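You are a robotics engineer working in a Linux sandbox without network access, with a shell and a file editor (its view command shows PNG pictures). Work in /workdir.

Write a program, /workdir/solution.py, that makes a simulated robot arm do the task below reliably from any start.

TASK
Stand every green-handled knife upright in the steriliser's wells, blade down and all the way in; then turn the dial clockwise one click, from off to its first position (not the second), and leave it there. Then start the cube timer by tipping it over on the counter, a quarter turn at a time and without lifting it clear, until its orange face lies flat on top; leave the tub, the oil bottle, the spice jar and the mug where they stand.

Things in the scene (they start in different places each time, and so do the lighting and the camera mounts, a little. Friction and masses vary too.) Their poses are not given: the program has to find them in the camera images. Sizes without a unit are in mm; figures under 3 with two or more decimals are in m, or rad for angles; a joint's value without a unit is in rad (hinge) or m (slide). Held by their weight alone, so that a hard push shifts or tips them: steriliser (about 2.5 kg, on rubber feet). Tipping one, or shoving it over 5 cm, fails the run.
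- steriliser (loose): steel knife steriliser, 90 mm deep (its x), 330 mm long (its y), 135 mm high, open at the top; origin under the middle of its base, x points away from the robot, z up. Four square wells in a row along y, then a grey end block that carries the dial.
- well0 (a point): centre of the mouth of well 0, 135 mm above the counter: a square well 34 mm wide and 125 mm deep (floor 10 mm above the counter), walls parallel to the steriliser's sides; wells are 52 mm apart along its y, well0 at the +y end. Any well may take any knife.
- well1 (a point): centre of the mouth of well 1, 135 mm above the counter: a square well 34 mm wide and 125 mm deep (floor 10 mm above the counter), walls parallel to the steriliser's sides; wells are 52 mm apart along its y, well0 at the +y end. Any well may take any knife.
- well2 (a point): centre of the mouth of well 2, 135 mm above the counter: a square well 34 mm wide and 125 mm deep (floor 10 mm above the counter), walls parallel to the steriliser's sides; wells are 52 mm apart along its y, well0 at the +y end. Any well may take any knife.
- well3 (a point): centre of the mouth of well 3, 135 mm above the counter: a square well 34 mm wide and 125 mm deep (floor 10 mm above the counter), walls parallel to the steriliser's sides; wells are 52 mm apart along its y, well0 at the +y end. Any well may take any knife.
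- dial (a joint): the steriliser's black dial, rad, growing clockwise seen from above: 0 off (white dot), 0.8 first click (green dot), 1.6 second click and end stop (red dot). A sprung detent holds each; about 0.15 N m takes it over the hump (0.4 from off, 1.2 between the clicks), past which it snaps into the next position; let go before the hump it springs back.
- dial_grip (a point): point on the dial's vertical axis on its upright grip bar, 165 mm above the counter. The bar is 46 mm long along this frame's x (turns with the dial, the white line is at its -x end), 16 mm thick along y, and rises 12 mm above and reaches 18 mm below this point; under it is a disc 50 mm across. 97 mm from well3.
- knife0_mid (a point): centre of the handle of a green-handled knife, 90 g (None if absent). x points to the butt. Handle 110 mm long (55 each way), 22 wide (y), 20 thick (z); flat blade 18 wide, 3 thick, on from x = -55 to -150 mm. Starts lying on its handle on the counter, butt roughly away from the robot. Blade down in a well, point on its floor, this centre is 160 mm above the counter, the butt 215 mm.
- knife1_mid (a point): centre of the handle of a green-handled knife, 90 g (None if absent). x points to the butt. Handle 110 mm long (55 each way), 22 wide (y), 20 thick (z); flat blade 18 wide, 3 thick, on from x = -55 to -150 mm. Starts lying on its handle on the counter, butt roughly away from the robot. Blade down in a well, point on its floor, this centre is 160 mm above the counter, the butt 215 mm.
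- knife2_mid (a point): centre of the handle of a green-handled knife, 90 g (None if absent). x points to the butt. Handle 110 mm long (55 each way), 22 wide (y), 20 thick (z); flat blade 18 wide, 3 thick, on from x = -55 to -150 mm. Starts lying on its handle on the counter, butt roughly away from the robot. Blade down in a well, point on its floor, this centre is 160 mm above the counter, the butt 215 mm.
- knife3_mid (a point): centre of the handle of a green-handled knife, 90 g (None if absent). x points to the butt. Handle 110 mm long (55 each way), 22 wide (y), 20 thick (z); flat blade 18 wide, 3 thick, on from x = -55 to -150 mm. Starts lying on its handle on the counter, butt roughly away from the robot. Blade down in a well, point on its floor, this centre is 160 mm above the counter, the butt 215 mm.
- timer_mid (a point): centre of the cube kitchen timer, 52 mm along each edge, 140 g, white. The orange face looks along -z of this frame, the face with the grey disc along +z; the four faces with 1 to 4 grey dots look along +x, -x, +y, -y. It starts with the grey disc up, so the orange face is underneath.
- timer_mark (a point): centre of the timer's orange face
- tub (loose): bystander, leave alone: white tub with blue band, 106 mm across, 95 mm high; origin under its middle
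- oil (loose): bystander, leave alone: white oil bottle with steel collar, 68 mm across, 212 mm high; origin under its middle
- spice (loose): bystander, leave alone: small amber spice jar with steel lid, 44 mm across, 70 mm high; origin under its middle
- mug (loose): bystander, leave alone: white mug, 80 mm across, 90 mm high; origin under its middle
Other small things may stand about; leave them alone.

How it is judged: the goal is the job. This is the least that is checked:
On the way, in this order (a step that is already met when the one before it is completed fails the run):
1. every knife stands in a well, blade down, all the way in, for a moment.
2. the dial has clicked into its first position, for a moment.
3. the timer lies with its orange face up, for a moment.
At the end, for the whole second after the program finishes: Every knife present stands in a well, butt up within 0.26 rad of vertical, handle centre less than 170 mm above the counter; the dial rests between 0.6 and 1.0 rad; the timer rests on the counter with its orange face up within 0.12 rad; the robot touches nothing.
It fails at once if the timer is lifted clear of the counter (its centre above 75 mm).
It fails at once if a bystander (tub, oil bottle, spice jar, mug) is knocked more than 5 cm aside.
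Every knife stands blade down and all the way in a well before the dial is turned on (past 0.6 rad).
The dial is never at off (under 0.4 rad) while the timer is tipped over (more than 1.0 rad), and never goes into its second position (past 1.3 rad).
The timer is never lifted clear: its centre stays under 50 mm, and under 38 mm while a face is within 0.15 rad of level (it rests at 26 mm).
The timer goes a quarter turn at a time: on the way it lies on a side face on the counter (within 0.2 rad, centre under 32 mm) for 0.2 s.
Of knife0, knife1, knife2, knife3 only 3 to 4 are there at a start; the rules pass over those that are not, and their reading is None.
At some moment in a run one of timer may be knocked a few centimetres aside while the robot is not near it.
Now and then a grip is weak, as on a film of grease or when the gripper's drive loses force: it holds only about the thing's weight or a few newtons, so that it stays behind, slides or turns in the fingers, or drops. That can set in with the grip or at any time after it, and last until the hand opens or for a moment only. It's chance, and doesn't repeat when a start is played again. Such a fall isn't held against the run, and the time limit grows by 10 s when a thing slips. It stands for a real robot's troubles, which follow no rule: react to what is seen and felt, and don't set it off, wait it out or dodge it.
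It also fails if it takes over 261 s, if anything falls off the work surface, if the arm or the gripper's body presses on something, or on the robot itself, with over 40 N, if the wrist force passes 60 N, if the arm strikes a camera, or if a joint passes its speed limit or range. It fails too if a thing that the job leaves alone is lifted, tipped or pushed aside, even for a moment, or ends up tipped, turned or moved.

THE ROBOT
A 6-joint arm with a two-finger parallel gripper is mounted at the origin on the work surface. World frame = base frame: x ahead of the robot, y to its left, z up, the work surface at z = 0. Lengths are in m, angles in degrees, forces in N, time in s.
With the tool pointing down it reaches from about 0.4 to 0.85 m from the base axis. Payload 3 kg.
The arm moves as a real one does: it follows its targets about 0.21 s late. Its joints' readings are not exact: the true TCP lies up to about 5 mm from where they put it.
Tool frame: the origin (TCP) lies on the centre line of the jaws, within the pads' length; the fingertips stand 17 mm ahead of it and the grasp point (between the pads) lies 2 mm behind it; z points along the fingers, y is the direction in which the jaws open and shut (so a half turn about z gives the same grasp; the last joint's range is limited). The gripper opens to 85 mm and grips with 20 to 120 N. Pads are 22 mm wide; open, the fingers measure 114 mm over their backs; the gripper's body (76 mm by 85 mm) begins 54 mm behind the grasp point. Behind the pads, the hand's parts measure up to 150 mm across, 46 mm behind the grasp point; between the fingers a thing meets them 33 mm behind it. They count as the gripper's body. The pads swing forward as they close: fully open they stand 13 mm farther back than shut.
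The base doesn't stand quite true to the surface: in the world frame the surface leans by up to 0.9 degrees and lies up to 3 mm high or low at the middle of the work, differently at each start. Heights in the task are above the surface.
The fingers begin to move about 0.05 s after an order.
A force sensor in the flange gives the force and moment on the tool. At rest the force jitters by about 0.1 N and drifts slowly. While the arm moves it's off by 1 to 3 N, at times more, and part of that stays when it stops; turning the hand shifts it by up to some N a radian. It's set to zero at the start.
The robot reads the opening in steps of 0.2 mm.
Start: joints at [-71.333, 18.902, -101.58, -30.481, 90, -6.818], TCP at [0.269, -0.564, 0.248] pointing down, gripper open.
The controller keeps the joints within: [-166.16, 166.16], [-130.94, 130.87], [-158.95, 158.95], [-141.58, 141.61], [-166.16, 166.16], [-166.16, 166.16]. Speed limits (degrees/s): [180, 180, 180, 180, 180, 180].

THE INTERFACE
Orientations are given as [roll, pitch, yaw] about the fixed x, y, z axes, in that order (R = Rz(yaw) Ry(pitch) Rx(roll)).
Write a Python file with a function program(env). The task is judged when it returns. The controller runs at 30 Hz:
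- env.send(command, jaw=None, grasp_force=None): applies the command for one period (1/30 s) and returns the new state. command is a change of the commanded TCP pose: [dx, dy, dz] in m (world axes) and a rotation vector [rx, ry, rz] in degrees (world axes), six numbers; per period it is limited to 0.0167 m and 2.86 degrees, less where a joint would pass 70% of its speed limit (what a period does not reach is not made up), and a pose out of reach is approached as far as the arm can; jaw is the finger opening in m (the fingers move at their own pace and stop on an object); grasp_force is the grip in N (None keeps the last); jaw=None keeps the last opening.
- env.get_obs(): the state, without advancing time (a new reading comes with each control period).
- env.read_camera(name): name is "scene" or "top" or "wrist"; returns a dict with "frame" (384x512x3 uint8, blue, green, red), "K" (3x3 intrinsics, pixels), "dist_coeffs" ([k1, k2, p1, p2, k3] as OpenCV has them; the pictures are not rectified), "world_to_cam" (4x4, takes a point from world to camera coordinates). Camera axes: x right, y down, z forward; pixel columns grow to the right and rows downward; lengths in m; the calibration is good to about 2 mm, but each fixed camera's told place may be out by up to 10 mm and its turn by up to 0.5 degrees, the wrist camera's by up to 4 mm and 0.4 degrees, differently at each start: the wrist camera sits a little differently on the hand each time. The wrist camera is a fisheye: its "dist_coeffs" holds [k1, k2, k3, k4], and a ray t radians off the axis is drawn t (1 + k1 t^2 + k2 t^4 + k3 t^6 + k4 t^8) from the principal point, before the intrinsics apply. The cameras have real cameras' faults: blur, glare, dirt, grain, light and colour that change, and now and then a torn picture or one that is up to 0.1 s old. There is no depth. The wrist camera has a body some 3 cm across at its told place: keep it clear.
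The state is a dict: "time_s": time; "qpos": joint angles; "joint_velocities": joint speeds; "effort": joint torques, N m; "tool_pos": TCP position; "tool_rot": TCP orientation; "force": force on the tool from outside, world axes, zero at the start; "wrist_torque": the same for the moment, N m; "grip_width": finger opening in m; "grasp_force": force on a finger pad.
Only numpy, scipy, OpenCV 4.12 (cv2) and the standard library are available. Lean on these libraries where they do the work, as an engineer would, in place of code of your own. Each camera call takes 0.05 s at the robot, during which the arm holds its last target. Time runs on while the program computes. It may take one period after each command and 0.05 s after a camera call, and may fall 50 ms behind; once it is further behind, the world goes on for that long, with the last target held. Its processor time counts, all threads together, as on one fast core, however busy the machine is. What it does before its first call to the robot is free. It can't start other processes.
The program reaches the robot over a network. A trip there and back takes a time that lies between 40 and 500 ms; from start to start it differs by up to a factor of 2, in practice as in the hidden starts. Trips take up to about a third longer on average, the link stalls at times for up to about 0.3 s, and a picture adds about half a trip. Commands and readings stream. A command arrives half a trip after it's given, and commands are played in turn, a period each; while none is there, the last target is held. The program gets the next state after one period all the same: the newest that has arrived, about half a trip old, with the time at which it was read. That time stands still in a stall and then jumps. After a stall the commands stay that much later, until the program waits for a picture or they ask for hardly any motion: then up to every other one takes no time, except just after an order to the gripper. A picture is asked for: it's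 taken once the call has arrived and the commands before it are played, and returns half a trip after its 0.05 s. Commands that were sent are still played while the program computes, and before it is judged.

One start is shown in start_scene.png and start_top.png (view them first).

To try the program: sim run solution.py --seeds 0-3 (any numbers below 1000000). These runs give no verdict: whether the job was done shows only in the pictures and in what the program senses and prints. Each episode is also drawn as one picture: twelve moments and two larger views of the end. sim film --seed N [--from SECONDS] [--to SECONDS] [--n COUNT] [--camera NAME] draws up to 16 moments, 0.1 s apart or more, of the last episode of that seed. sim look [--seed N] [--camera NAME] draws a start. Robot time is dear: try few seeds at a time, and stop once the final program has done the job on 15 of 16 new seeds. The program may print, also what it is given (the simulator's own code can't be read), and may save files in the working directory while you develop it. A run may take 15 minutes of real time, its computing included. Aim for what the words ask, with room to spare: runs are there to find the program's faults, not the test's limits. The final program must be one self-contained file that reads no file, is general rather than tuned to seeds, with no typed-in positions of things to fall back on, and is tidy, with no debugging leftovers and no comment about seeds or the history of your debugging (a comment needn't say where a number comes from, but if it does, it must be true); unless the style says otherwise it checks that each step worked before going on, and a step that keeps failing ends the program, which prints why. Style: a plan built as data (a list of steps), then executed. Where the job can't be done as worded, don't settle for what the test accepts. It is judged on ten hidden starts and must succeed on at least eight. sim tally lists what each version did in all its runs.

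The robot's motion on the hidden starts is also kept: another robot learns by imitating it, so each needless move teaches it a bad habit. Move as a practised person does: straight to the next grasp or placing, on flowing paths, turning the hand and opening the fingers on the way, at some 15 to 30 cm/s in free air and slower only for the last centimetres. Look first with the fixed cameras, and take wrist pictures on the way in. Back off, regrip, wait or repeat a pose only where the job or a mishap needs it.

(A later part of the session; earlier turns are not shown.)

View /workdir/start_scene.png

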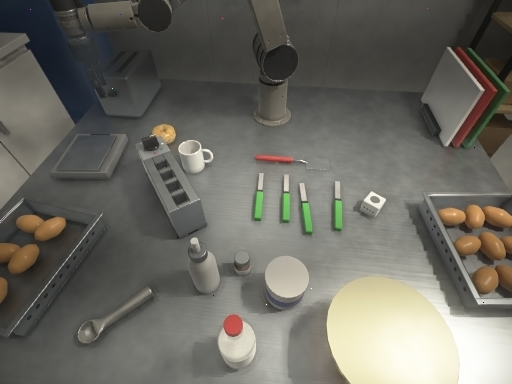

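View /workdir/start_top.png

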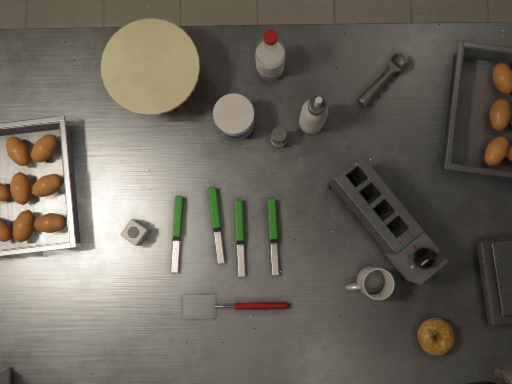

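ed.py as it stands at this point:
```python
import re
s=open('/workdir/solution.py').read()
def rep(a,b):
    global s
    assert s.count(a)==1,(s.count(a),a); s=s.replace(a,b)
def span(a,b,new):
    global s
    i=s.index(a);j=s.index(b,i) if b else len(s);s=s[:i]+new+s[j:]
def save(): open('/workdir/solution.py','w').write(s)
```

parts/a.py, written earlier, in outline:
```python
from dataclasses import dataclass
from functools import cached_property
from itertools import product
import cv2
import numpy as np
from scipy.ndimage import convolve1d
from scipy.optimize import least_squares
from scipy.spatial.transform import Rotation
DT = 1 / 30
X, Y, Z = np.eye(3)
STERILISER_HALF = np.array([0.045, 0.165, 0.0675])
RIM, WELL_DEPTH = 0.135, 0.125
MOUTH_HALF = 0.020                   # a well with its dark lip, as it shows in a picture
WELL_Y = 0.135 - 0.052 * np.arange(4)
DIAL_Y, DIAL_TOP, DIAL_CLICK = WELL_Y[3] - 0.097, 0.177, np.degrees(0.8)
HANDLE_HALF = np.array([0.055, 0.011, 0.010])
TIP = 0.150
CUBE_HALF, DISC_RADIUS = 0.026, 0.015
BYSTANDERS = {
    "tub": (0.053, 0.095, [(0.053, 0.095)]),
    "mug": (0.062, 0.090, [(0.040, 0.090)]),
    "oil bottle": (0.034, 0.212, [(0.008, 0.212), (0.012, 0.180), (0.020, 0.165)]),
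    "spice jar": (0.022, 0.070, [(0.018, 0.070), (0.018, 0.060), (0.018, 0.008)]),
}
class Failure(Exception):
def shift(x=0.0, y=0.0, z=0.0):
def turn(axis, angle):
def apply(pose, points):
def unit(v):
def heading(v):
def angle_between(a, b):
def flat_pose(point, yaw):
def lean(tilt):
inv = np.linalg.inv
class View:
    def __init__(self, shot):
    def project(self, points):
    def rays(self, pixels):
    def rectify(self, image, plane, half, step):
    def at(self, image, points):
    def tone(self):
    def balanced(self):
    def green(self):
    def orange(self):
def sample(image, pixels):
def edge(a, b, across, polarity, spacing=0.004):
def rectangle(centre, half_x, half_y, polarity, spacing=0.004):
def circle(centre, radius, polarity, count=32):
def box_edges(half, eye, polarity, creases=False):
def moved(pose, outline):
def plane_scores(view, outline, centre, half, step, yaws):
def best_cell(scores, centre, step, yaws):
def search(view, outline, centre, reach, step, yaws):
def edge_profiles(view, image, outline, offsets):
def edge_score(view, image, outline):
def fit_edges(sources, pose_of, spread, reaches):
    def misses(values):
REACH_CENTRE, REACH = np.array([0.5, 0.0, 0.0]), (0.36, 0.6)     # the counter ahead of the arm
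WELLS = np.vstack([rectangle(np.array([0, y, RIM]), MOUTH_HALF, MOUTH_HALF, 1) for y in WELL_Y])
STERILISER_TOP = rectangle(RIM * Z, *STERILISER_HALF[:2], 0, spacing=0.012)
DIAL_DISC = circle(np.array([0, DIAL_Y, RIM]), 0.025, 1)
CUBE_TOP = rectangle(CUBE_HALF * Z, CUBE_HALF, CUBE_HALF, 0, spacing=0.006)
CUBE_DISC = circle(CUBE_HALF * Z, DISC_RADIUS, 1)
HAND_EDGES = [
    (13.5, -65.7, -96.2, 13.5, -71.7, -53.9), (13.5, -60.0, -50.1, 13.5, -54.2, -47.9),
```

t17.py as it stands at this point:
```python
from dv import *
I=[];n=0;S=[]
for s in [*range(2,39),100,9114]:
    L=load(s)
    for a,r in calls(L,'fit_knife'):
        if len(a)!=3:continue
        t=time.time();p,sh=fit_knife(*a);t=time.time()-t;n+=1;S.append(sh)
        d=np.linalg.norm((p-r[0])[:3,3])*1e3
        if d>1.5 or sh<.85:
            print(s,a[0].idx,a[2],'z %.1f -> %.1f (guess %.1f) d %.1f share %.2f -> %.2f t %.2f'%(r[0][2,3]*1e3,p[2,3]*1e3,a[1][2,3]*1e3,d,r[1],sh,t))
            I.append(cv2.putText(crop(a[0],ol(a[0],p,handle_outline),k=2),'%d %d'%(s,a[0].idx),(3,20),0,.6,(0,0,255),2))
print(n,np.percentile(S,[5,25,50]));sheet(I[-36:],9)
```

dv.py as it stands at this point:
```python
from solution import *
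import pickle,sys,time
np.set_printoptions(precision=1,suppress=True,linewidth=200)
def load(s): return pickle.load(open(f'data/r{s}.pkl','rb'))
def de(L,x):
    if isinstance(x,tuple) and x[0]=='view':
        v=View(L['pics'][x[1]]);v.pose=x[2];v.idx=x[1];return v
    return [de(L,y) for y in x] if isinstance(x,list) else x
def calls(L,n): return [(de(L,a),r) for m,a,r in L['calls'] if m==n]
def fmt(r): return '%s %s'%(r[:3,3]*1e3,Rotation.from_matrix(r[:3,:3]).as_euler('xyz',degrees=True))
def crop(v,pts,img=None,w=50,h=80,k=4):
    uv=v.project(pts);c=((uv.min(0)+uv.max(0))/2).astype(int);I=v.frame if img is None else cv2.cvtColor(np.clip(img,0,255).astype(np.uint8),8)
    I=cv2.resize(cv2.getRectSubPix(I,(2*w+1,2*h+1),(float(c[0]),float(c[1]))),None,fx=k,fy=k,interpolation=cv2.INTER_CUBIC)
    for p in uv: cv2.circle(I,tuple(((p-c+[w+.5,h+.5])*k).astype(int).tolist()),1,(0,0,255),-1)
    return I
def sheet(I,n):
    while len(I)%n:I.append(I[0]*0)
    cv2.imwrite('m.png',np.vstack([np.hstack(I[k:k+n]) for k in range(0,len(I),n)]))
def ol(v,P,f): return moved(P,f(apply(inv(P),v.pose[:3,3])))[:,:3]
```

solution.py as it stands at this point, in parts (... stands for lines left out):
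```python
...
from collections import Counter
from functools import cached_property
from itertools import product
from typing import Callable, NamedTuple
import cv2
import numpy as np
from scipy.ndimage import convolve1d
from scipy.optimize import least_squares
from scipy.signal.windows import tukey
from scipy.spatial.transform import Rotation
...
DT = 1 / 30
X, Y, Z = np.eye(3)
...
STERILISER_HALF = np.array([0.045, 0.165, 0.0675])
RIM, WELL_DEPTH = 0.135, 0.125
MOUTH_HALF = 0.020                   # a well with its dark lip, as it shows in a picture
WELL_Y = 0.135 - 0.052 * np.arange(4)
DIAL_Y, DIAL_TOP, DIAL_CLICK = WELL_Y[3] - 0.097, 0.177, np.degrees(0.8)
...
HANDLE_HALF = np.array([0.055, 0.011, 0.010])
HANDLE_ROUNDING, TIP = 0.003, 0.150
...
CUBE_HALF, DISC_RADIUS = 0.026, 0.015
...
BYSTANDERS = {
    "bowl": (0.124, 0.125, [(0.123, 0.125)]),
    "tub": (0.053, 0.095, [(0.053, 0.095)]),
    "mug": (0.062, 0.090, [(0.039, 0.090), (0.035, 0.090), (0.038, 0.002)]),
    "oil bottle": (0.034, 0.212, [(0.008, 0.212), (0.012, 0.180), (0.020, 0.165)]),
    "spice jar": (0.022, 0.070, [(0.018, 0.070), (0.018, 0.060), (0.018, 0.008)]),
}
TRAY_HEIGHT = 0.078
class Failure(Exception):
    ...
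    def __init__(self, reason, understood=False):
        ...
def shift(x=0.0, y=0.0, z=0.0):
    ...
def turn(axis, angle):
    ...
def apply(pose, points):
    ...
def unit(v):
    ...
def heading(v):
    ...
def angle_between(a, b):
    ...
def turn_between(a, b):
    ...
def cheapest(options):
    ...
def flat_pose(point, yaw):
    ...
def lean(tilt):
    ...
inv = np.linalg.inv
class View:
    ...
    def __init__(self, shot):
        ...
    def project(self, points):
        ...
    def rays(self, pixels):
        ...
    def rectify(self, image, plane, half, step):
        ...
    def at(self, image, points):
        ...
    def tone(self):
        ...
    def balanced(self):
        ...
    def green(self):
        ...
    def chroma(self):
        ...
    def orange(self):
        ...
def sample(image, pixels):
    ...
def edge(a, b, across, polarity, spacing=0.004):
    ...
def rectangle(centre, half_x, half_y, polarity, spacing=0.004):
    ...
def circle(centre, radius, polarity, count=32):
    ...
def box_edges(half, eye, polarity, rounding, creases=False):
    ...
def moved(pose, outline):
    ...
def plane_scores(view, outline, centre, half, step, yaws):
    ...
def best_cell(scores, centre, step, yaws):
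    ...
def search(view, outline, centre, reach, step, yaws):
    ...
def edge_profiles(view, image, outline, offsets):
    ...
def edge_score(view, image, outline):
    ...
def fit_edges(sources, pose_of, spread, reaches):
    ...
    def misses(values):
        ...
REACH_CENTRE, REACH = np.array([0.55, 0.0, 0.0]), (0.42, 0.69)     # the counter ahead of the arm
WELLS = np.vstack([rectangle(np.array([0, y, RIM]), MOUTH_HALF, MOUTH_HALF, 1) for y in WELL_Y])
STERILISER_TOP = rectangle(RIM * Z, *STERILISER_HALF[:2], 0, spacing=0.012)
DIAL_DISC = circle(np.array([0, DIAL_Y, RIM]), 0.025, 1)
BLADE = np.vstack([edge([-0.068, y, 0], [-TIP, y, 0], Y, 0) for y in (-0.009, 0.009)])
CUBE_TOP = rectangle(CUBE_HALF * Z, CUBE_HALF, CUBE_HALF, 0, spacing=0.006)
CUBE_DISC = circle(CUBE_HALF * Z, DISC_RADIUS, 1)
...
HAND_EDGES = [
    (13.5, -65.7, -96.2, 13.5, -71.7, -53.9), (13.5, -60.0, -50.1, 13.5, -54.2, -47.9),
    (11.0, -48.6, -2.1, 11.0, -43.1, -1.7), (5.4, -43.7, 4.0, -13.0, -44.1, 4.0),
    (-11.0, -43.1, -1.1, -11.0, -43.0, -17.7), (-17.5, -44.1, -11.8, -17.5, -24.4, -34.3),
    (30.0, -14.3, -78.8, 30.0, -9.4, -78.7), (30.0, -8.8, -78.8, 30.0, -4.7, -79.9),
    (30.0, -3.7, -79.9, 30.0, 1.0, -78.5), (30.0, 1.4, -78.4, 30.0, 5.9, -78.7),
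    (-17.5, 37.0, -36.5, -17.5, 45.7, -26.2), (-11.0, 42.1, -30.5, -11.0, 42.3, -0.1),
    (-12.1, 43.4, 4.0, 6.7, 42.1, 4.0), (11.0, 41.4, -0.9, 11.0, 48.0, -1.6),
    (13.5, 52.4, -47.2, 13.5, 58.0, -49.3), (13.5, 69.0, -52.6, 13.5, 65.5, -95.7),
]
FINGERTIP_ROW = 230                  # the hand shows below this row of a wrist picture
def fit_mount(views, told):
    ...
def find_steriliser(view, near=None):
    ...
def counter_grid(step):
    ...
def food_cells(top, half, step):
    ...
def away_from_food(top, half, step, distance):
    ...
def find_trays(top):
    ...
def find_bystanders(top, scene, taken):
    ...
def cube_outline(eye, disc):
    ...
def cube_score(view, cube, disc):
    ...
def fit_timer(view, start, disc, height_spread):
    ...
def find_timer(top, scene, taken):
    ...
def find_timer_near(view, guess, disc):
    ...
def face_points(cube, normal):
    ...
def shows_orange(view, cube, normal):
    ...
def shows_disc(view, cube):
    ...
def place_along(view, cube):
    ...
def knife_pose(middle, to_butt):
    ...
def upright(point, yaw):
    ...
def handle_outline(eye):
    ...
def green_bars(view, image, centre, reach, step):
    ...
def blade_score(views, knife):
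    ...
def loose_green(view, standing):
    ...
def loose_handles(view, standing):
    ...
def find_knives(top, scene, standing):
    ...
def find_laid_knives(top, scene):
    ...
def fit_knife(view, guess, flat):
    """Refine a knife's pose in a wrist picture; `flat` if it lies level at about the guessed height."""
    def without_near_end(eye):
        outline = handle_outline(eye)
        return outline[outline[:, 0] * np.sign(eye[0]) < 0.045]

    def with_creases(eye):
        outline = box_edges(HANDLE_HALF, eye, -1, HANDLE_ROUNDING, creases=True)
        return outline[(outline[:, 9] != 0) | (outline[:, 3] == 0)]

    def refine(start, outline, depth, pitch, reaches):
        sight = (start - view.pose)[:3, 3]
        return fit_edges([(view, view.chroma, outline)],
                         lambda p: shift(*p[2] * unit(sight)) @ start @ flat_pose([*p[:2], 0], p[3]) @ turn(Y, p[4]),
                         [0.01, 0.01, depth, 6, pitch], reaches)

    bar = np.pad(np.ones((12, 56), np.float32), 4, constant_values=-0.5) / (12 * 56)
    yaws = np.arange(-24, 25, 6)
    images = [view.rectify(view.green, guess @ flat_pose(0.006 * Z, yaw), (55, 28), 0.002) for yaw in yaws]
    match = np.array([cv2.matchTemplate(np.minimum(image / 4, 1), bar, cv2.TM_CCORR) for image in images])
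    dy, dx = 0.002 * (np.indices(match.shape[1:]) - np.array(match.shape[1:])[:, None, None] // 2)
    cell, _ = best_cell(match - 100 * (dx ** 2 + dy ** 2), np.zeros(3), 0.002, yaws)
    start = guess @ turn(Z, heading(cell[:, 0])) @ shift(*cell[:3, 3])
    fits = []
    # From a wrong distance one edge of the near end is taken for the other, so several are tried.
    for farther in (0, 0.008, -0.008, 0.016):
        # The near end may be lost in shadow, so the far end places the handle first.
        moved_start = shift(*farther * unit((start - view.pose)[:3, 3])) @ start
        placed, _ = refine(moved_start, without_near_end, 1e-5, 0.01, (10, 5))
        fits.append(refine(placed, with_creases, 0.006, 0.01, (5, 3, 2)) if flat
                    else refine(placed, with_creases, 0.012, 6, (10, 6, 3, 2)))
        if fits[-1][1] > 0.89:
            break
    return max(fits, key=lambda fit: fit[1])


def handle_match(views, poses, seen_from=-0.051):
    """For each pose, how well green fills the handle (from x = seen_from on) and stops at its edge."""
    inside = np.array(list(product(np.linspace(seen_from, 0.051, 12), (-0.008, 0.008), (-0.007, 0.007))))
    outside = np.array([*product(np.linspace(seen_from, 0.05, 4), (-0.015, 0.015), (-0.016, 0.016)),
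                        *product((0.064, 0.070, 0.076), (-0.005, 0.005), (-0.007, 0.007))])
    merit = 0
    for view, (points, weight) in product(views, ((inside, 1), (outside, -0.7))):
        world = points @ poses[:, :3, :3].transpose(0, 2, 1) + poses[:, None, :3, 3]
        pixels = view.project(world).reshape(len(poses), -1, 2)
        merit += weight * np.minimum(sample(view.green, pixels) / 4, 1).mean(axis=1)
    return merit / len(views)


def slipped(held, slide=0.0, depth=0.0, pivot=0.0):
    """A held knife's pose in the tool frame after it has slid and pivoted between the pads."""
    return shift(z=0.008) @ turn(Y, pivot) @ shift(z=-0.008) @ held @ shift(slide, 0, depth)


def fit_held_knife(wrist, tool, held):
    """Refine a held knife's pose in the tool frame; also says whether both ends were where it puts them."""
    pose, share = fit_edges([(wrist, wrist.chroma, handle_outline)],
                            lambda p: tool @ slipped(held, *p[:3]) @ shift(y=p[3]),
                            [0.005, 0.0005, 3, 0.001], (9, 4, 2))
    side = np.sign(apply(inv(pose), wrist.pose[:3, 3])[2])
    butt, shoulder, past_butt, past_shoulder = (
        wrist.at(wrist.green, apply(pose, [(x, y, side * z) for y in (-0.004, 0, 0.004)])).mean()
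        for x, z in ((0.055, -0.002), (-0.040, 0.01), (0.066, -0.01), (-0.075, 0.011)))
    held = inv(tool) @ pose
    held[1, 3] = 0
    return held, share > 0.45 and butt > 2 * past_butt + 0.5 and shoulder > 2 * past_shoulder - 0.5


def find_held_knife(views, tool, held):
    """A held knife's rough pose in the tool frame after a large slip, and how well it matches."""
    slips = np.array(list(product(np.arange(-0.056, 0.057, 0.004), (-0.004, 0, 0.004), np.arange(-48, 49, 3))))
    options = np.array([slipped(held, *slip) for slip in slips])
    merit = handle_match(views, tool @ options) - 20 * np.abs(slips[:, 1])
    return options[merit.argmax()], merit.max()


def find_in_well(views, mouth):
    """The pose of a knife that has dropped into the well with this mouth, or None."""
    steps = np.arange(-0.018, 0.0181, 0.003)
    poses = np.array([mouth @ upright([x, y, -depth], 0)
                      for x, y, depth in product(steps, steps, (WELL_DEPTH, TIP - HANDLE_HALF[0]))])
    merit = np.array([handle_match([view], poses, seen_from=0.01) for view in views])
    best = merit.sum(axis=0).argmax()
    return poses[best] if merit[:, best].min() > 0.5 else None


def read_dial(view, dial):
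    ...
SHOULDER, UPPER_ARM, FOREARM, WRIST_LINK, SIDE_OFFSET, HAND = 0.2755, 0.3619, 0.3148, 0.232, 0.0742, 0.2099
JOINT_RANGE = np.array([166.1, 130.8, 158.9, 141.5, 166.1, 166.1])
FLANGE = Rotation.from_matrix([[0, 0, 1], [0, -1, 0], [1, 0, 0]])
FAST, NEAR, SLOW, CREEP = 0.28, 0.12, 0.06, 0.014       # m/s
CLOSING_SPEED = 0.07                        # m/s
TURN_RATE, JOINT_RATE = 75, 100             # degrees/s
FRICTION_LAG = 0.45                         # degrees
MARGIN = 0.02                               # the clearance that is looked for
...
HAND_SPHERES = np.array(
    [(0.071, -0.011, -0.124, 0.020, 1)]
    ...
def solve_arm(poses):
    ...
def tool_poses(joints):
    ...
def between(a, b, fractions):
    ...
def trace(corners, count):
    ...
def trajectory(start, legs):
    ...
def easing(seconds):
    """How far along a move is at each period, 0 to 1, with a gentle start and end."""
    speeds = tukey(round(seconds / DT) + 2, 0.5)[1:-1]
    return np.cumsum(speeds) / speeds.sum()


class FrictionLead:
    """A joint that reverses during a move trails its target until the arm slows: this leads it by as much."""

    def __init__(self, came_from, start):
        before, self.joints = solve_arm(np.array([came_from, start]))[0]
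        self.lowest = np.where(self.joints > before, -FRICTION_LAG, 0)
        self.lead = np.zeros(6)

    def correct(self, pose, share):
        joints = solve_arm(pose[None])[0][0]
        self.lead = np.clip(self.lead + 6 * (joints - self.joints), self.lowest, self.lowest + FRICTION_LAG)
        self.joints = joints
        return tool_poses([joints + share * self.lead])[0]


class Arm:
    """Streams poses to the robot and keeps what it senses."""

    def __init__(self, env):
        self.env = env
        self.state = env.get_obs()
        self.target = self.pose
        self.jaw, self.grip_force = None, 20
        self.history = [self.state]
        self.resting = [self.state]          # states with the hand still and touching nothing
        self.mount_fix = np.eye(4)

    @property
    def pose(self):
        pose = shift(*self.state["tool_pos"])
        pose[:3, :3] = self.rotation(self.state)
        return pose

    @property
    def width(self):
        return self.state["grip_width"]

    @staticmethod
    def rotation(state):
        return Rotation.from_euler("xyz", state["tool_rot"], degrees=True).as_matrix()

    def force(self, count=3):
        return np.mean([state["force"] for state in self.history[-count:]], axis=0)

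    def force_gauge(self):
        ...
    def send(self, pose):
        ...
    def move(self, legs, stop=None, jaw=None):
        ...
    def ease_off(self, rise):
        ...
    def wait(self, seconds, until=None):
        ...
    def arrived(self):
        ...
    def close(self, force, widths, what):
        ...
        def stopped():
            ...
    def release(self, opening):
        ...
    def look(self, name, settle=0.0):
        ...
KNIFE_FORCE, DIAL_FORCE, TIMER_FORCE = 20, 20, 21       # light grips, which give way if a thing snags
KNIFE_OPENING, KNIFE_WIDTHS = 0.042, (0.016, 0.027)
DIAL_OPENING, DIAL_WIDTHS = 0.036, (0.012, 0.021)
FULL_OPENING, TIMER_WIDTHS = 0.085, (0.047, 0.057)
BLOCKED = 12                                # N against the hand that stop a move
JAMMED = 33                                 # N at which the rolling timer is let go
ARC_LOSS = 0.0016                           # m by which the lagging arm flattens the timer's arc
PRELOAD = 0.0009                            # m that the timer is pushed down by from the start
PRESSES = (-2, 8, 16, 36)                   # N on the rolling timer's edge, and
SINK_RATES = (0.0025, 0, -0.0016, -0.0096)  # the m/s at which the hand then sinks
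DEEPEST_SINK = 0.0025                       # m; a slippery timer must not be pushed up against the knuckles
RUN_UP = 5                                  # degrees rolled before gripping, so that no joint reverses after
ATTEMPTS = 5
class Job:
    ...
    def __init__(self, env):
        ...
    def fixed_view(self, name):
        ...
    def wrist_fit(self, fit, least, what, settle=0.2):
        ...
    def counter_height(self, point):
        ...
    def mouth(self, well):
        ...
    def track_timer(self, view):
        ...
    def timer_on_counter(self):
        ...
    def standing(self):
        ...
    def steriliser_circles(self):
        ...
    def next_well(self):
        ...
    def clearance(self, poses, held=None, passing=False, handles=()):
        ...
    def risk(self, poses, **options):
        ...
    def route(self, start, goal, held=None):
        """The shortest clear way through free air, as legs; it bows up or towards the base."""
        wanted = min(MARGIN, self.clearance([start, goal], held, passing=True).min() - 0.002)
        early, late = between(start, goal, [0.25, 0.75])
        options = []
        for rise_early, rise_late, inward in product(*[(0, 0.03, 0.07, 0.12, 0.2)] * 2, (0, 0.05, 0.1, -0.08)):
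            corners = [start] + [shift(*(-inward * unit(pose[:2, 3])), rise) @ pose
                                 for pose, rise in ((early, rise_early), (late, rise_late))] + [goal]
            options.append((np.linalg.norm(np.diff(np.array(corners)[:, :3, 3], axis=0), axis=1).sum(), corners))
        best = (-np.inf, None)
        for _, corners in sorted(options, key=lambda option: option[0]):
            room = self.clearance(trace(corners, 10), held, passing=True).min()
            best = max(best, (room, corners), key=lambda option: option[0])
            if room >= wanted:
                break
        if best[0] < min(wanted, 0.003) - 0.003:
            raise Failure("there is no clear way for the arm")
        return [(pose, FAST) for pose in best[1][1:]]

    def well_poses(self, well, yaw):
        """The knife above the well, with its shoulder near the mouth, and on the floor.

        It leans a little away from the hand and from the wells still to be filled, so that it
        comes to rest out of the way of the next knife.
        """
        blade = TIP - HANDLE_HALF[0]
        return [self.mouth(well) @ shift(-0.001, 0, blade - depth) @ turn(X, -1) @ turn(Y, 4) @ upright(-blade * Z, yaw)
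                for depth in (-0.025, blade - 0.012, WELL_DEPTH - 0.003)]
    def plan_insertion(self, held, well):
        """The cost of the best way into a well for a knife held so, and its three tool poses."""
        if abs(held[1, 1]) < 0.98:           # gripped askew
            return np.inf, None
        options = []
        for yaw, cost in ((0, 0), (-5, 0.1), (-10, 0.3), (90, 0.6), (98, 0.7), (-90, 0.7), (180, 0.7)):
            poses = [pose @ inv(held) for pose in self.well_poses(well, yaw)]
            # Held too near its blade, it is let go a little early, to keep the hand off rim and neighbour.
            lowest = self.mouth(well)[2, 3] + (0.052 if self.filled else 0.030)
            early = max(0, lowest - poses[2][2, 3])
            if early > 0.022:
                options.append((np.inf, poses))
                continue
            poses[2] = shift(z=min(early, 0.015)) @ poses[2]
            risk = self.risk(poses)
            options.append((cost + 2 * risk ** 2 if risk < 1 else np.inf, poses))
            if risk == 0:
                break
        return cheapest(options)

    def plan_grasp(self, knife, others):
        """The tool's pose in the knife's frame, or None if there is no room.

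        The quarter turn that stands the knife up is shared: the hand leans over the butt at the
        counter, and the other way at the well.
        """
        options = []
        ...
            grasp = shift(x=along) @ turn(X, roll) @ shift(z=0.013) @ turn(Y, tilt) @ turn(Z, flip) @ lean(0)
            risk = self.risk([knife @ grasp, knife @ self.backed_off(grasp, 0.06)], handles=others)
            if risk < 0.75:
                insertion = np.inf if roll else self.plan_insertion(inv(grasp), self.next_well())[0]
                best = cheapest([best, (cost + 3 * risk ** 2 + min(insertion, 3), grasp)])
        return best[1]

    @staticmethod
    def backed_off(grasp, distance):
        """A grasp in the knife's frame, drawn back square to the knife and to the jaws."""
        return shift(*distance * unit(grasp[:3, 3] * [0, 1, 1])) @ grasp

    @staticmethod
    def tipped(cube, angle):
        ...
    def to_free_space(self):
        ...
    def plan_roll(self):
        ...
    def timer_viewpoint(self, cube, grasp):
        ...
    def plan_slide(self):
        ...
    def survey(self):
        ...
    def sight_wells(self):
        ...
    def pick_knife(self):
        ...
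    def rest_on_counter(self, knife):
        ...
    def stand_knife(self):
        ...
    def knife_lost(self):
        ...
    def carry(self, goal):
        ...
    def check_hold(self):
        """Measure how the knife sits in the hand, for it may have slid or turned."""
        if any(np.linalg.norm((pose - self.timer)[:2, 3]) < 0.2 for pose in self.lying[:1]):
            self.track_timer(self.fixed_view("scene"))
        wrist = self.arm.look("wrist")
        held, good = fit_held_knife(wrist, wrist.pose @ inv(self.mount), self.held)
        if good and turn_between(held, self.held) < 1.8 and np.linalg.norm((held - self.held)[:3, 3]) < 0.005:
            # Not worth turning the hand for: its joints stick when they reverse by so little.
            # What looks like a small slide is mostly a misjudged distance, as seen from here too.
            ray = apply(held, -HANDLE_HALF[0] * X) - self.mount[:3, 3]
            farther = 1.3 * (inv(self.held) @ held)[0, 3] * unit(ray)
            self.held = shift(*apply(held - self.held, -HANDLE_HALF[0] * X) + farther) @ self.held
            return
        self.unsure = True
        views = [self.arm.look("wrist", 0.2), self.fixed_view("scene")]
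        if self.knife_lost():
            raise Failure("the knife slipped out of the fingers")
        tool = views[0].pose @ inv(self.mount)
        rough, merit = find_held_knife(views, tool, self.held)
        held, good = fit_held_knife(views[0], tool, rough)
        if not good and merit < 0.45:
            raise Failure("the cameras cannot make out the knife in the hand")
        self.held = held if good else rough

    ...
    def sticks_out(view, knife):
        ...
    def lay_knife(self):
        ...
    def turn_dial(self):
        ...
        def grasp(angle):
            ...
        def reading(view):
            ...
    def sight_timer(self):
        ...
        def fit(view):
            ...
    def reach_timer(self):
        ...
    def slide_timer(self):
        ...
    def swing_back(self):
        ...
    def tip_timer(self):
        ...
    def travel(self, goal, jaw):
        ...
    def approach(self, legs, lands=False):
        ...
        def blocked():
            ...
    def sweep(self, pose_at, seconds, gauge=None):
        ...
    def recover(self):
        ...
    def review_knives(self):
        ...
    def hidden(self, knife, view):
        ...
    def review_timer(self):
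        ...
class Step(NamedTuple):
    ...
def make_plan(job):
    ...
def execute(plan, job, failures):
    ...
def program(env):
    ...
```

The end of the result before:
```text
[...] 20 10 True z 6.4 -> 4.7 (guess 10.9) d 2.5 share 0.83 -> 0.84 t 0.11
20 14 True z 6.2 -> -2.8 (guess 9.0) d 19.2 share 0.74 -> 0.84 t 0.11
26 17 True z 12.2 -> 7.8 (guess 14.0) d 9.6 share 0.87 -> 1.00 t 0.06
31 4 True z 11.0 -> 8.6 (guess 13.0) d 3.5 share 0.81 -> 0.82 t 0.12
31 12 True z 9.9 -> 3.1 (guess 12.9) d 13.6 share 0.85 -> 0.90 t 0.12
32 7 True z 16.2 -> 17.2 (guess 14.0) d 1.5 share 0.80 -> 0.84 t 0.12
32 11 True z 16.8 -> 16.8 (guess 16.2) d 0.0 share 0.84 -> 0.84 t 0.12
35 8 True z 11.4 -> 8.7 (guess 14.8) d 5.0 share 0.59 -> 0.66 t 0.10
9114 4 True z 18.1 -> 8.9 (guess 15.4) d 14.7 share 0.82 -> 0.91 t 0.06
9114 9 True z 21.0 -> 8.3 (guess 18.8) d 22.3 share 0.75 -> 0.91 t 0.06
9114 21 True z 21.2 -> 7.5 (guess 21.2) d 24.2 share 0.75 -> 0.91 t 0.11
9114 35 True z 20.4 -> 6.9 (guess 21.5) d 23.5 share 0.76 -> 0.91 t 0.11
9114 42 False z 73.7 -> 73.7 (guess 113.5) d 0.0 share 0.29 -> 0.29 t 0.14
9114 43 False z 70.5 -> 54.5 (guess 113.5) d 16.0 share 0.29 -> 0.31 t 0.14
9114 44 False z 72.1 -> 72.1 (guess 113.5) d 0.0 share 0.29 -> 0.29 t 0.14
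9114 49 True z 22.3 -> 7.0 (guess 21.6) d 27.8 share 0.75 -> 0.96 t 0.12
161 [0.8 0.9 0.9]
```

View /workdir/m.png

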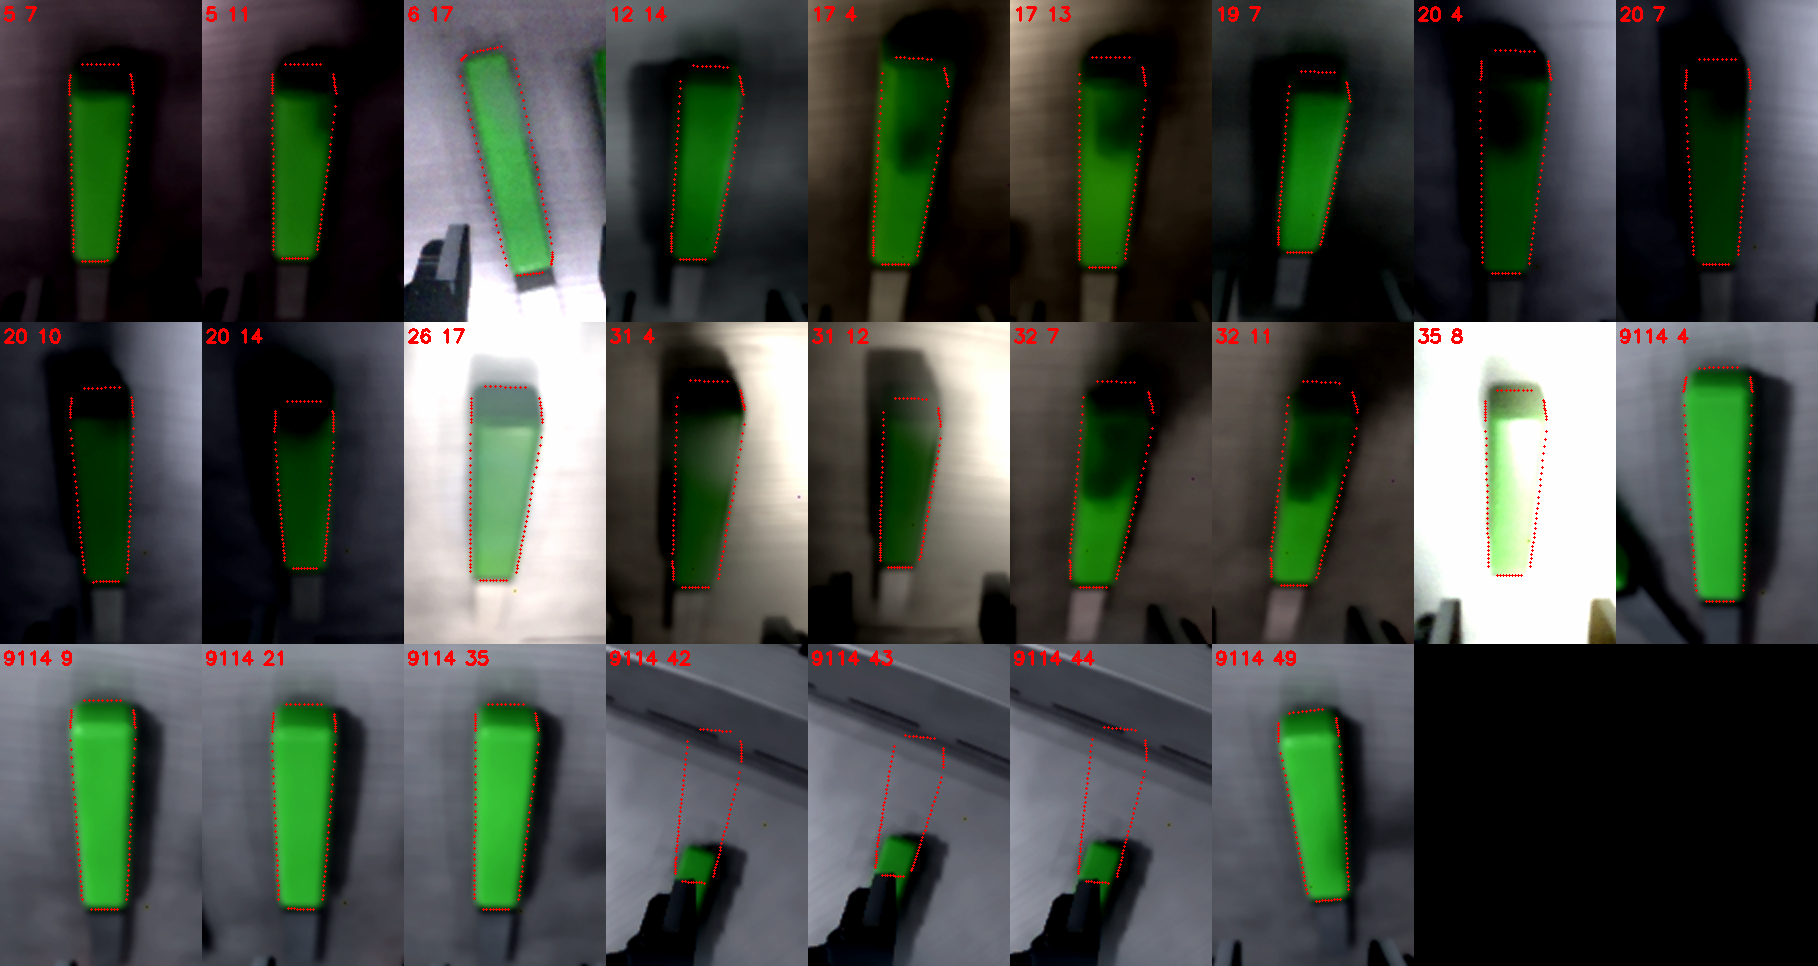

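```bash
cd /workdir && python3 - <<'E'
from ed import *
span('''    fits = []
    # From a wrong''','def handle_match(','''    options = []
    # From a wrong distance one edge of the near end is taken for the other, so several are tried.
    for farther in (0, 0.014, -0.012):
        begin = shift(*farther * unit((start - view.pose)[:3, 3])) @ start
        # The near end may be lost in shadow, so the far end places the handle first.
        placed, _ = refine(begin, without_near_end, 1e-5, 0.01, (10, 5))
        knife, share = (refine(placed, with_creases, 0.006, 0.01, (5, 3, 2)) if flat
                        else refine(placed, with_creases, 0.012, 6, (10, 6, 3, 2)))
        if share > 0.905:
            return knife, share
        doubt = 12 * flat * abs((knife - guess)[2, 3]) + 0.2 * end_is_bare(view, knife)
        options.append((doubt - share, (knife, share)))
    return cheapest(options)[1]


def end_is_bare(view, knife):
    """Whether the grey counter shows where this pose puts the handle's near end."""
    side = np.sign(apply(inv(knife), view.pose[:3, 3])[0])
    end, top = (view.at(view.balanced[0], apply(knife, [(side * x, y, z) for y in (-0.005, 0, 0.005)])).mean()
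                for x, z in ((HANDLE_HALF[0], -0.003), (0.049, HANDLE_HALF[2])))
    return end > 1.5 * top + 12


''')
span('def fit_held_knife(','def find_in_well(','''def fit_held_knife(wrist, tool, held, depth=0.0005, reaches=(9, 4, 2)):
    """Refine a held knife's pose in the tool frame. The share that fits is 0 if an end is not where it is put."""
    pose, share = fit_edges([(wrist, wrist.chroma, handle_outline)],
                            lambda p: tool @ slipped(held, *p[:3]) @ shift(y=p[3]),
                            [0.005, depth, 3, 0.001], reaches)
    side = np.sign(apply(inv(pose), wrist.pose[:3, 3])[2])
    butt, shoulder, past_butt, past_shoulder = (
        wrist.at(wrist.green, apply(pose, [(x, y, side * z) for y in (-0.004, 0, 0.004)])).mean()
        for x, z in ((0.055, -0.002), (-0.040, 0.01), (0.066, -0.01), (-0.075, 0.011)))
    held = inv(tool) @ pose
    held[1, 3] = 0
    return held, share * (butt > 2 * past_butt + 0.5 and shoulder > 2 * past_shoulder - 0.5)


def find_held_knife(views, tool, held):
    """A held knife's pose in the tool frame after a slip, from a wrist and a scene picture; None if unseen."""
    slips = np.array(list(product(np.arange(-0.056, 0.057, 0.004), (-0.004, 0, 0.004), np.arange(-48, 49, 3))))
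    options = np.array([slipped(held, *slip) for slip in slips])
    merit = handle_match(views, tool @ options) - 20 * np.abs(slips[:, 1])
    rough, hardly_turned = options[merit.argmax()], options[(merit - np.abs(slips[:, 2]) / 50).argmax()]
    fitted, share = max((fit_held_knife(views[0], tool, start, 0.002, (14, 9, 4, 2))
                         for start in (rough, hardly_turned, held)), key=lambda fit: fit[1])
    if share > 0.45:
        return fitted
    return rough if merit.max() > 0.45 else None


''')
rep('''        held, good = fit_held_knife(wrist, wrist.pose @ inv(self.mount), self.held)
        if good and turn''','''        held, share = fit_held_knife(wrist, wrist.pose @ inv(self.mount), self.held)
        if share > 0.45 and turn''')
span('''        tool = views[0].pose @ inv(self.mount)
''','''    @staticmethod
    def sticks_out''','''        if (held := find_held_knife(views, views[0].pose @ inv(self.mount), self.held)) is None:
            raise Failure("the cameras cannot make out the knife in the hand")
        self.held = held

''')
save()
E
python3 t17.py; cat > t18.py <<'E'
from dv import *
I=[]
for s in [*range(2,39),100,9114]:
    L=load(s)
    for (vs,tool,held),r in calls(L,'find_held_knife'):
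        h=find_held_knife(vs,tool,held)
        print(s,vs[0].idx,'old rough',fmt(inv(held)@r[0]),'new',h is not None and fmt(inv(held)@h),h is not None and round(fit_held_knife(vs[0],tool,h)[1],2))
        if h is not None:I+=[cv2.putText(crop(vs[0],ol(vs[0],tool@h,handle_outline),w=49,h=79,k=2),'%d %d'%(s,vs[0].idx),(3,20),0,.6,(0,0,255),2),cv2.resize(crop(vs[1],ol(vs[1],tool@h,handle_outline)[::2],w=25,h=40,k=4),(198,318))]
sheet(I,8)
E
python3 t18.py
```

View /workdir/m.png

```text
5 4 True z 10.8 -> 4.3 (guess 10.0) d 12.1 share 0.88 -> 0.94 t 0.06
5 7 True z 12.6 -> 12.6 (guess 12.4) d 0.0 share 0.83 -> 0.83 t 0.10
5 11 True z 13.9 -> 13.9 (guess 14.6) d 0.0 share 0.82 -> 0.82 t 0.09
11 15 True z 9.0 -> 4.0 (guess 11.8) d 8.0 share 0.89 -> 0.92 t 0.06
16 14 True z 17.3 -> 11.3 (guess 18.2) d 10.8 share 0.89 -> 1.00 t 0.06
17 4 True z 14.7 -> 14.7 (guess 12.5) d 0.0 share 0.80 -> 0.80 t 0.09
17 13 True z 17.0 -> 17.0 (guess 18.1) d 0.0 share 0.83 -> 0.83 t 0.09
19 7 True z 13.7 -> 13.7 (guess 14.0) d 0.0 share 0.84 -> 0.84 t 0.09
20 4 True z 11.2 -> 14.0 (guess 15.6) d 4.6 share 0.73 -> 0.74 t 0.09
20 7 True z 7.9 -> 6.3 (guess 13.4) d 2.3 share 0.76 -> 0.78 t 0.09
20 10 True z 6.4 -> 9.6 (guess 10.9) d 5.3 share 0.83 -> 0.82 t 0.09
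20 14 True z 6.2 -> 6.2 (guess 9.0) d 0.0 share 0.74 -> 0.74 t 0.09
26 17 True z 12.2 -> 7.1 (guess 14.0) d 10.7 share 0.87 -> 1.00 t 0.07
31 4 True z 11.0 -> 11.0 (guess 13.0) d 0.0 share 0.81 -> 0.81 t 0.09
31 8 True z 13.4 -> -1.7 (guess 11.9) d 27.7 share 0.89 -> 0.91 t 0.07
31 12 True z 9.9 -> 15.8 (guess 12.9) d 11.4 share 0.85 -> 0.87 t 0.09
32 7 True z 16.2 -> 17.8 (guess 14.0) d 2.3 share 0.80 -> 0.83 t 0.09
32 11 True z 16.8 -> 16.8 (guess 16.2) d 0.0 share 0.84 -> 0.84 t 0.09
33 10 True z 11.7 -> 15.3 (guess 14.8) d 6.2 share 0.90 -> 0.89 t 0.09
35 4 True z 12.4 -> 9.9 (guess 13.0) d 4.6 share 0.89 -> 0.91 t 0.06
35 8 True z 11.4 -> 14.1 (guess 14.8) d 4.2 share 0.59 -> 0.67 t 0.09
9114 4 True z 18.1 -> 8.4 (guess 15.4) d 15.3 share 0.82 -> 0.91 t 0.06
9114 9 True z 21.0 -> 7.9 (guess 18.8) d 23.0 share 0.75 -> 0.91 t 0.06
9114 21 True z 21.2 -> 7.6 (guess 21.2) d 24.1 share 0.75 -> 0.91 t 0.06
9114 35 True z 20.4 -> 7.1 (guess 21.5) d 23.2 share 0.76 -> 0.91 t 0.06
9114 42 False z 73.7 -> 60.4 (guess 113.5) d 13.4 share 0.29 -> 0.30 t 0.11
9114 43 False z 70.5 -> 56.3 (guess 113.5) d 14.2 share 0.29 -> 0.30 t 0.11
9114 44 False z 72.1 -> 72.1 (guess 113.5) d 0.0 share 0.29 -> 0.29 t 0.11
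9114 49 True z 22.3 -> 7.3 (guess 21.6) d 27.4 share 0.75 -> 0.96 t 0.06
161 [0.8 0.9 0.9]
2 10 old rough [ 1.9 -0.  -7. ] [ 0. -9.  0.] new [-1.4  0.  -6.6] [ 0.  -8.1 -0. ] 1.0
6 32 old rough [8. 0. 0.] [-0.  0.  0.] new [ 0.7  0.  -2.1] [-0.   2.7  0. ] 0.92
7 10 old rough [12.5  0.  -3.9] [ 0. -3.  0.] new [ 3.   0.  -3.3] [ 0.  -1.7  0. ] 1.0
14 6 old rough [13.   0.  -2.7] [ 0. -6.  0.] new [ 0.8 -0.  -2.3] [ 0.  -4.4 -0. ] 0.95
16 16 old rough [ 9.2 -0.  -5.2] [ 0. -6.  0.] new [-2.3 -0.  -5.1] [-0.  -3.8  0. ] 0.93
17 10 old rough [ 0.8 -0.  -2. ] [ 0. -6.  0.] new [ 0.6 -0.  -4.2] [-0.  -5.7 -0. ] 0.85
18 11 old rough [16.7  0.  -0.4] [ 0. -6.  0.] new [ 5.5 -0.  -0.2] [-0.  -5.5  0. ] 0.85
24 16 old rough [12.  0.  0.] [-0.  0. -0.] new [0.3 0.  3.4] [-0.   3.7 -0. ] 0.85
27 6 old rough [16.7  0.  -0.4] [ 0. -6.  0.] new [ 4.  -0.  -0.2] [-0.  -4.6  0. ] 1.0
35 14 old rough [ 4.8 -0.  -1.6] [ 0. -6.  0.] new [ 1.1  0.  -1.6] [-0.  -3.6 -0. ] 0.98
37 13 old rough [ 4.4 -0.  -0.8] [ 0. -3.  0.] new [ 0.1 -0.  -2.5] [-0.  -4.1  0. ] 0.95
38 6 old rough [ 7.1 -0.  -3.4] [-0.  6. -0.] new [ 0.  -0.  -4.4] [ 0.   0.7 -0. ] 0.94
9114 6 old rough [-0.  0. -4.] [-0.  0.  0.] new [-9.7 -0.  -6. ] [-0. -2.  0.] 1.0
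9114 11 old rough [-28.4  -0.   -9.7] [  0. -18.   0.] new [-10.7  -0.   -7. ] [ 0.  -1.4  0. ] 0.99
9114 15 old rough [18.6  0.   8.5] [-0. 36. -0.] new [18.2 -0.   5.3] [-0.  37.8 -0. ] 0.9
9114 24 old rough [-9.9 -0.  -6.5] [  0. -12.   0.] new [-6.2 -0.  -5.9] [-0.  -1.3  0. ] 1.0
9114 32 old rough [ 0.6 -0.  -5. ] [ 0. -3.  0.] new [-4.4 -0.  -6. ] [-0.   1.2  0. ] 0.95
9114 38 old rough [-16.9  -0.   -7.5] [  0. -15.   0.] new [-9.3  0.  -6.2] [-0.  -0.5  0. ] 1.0
```

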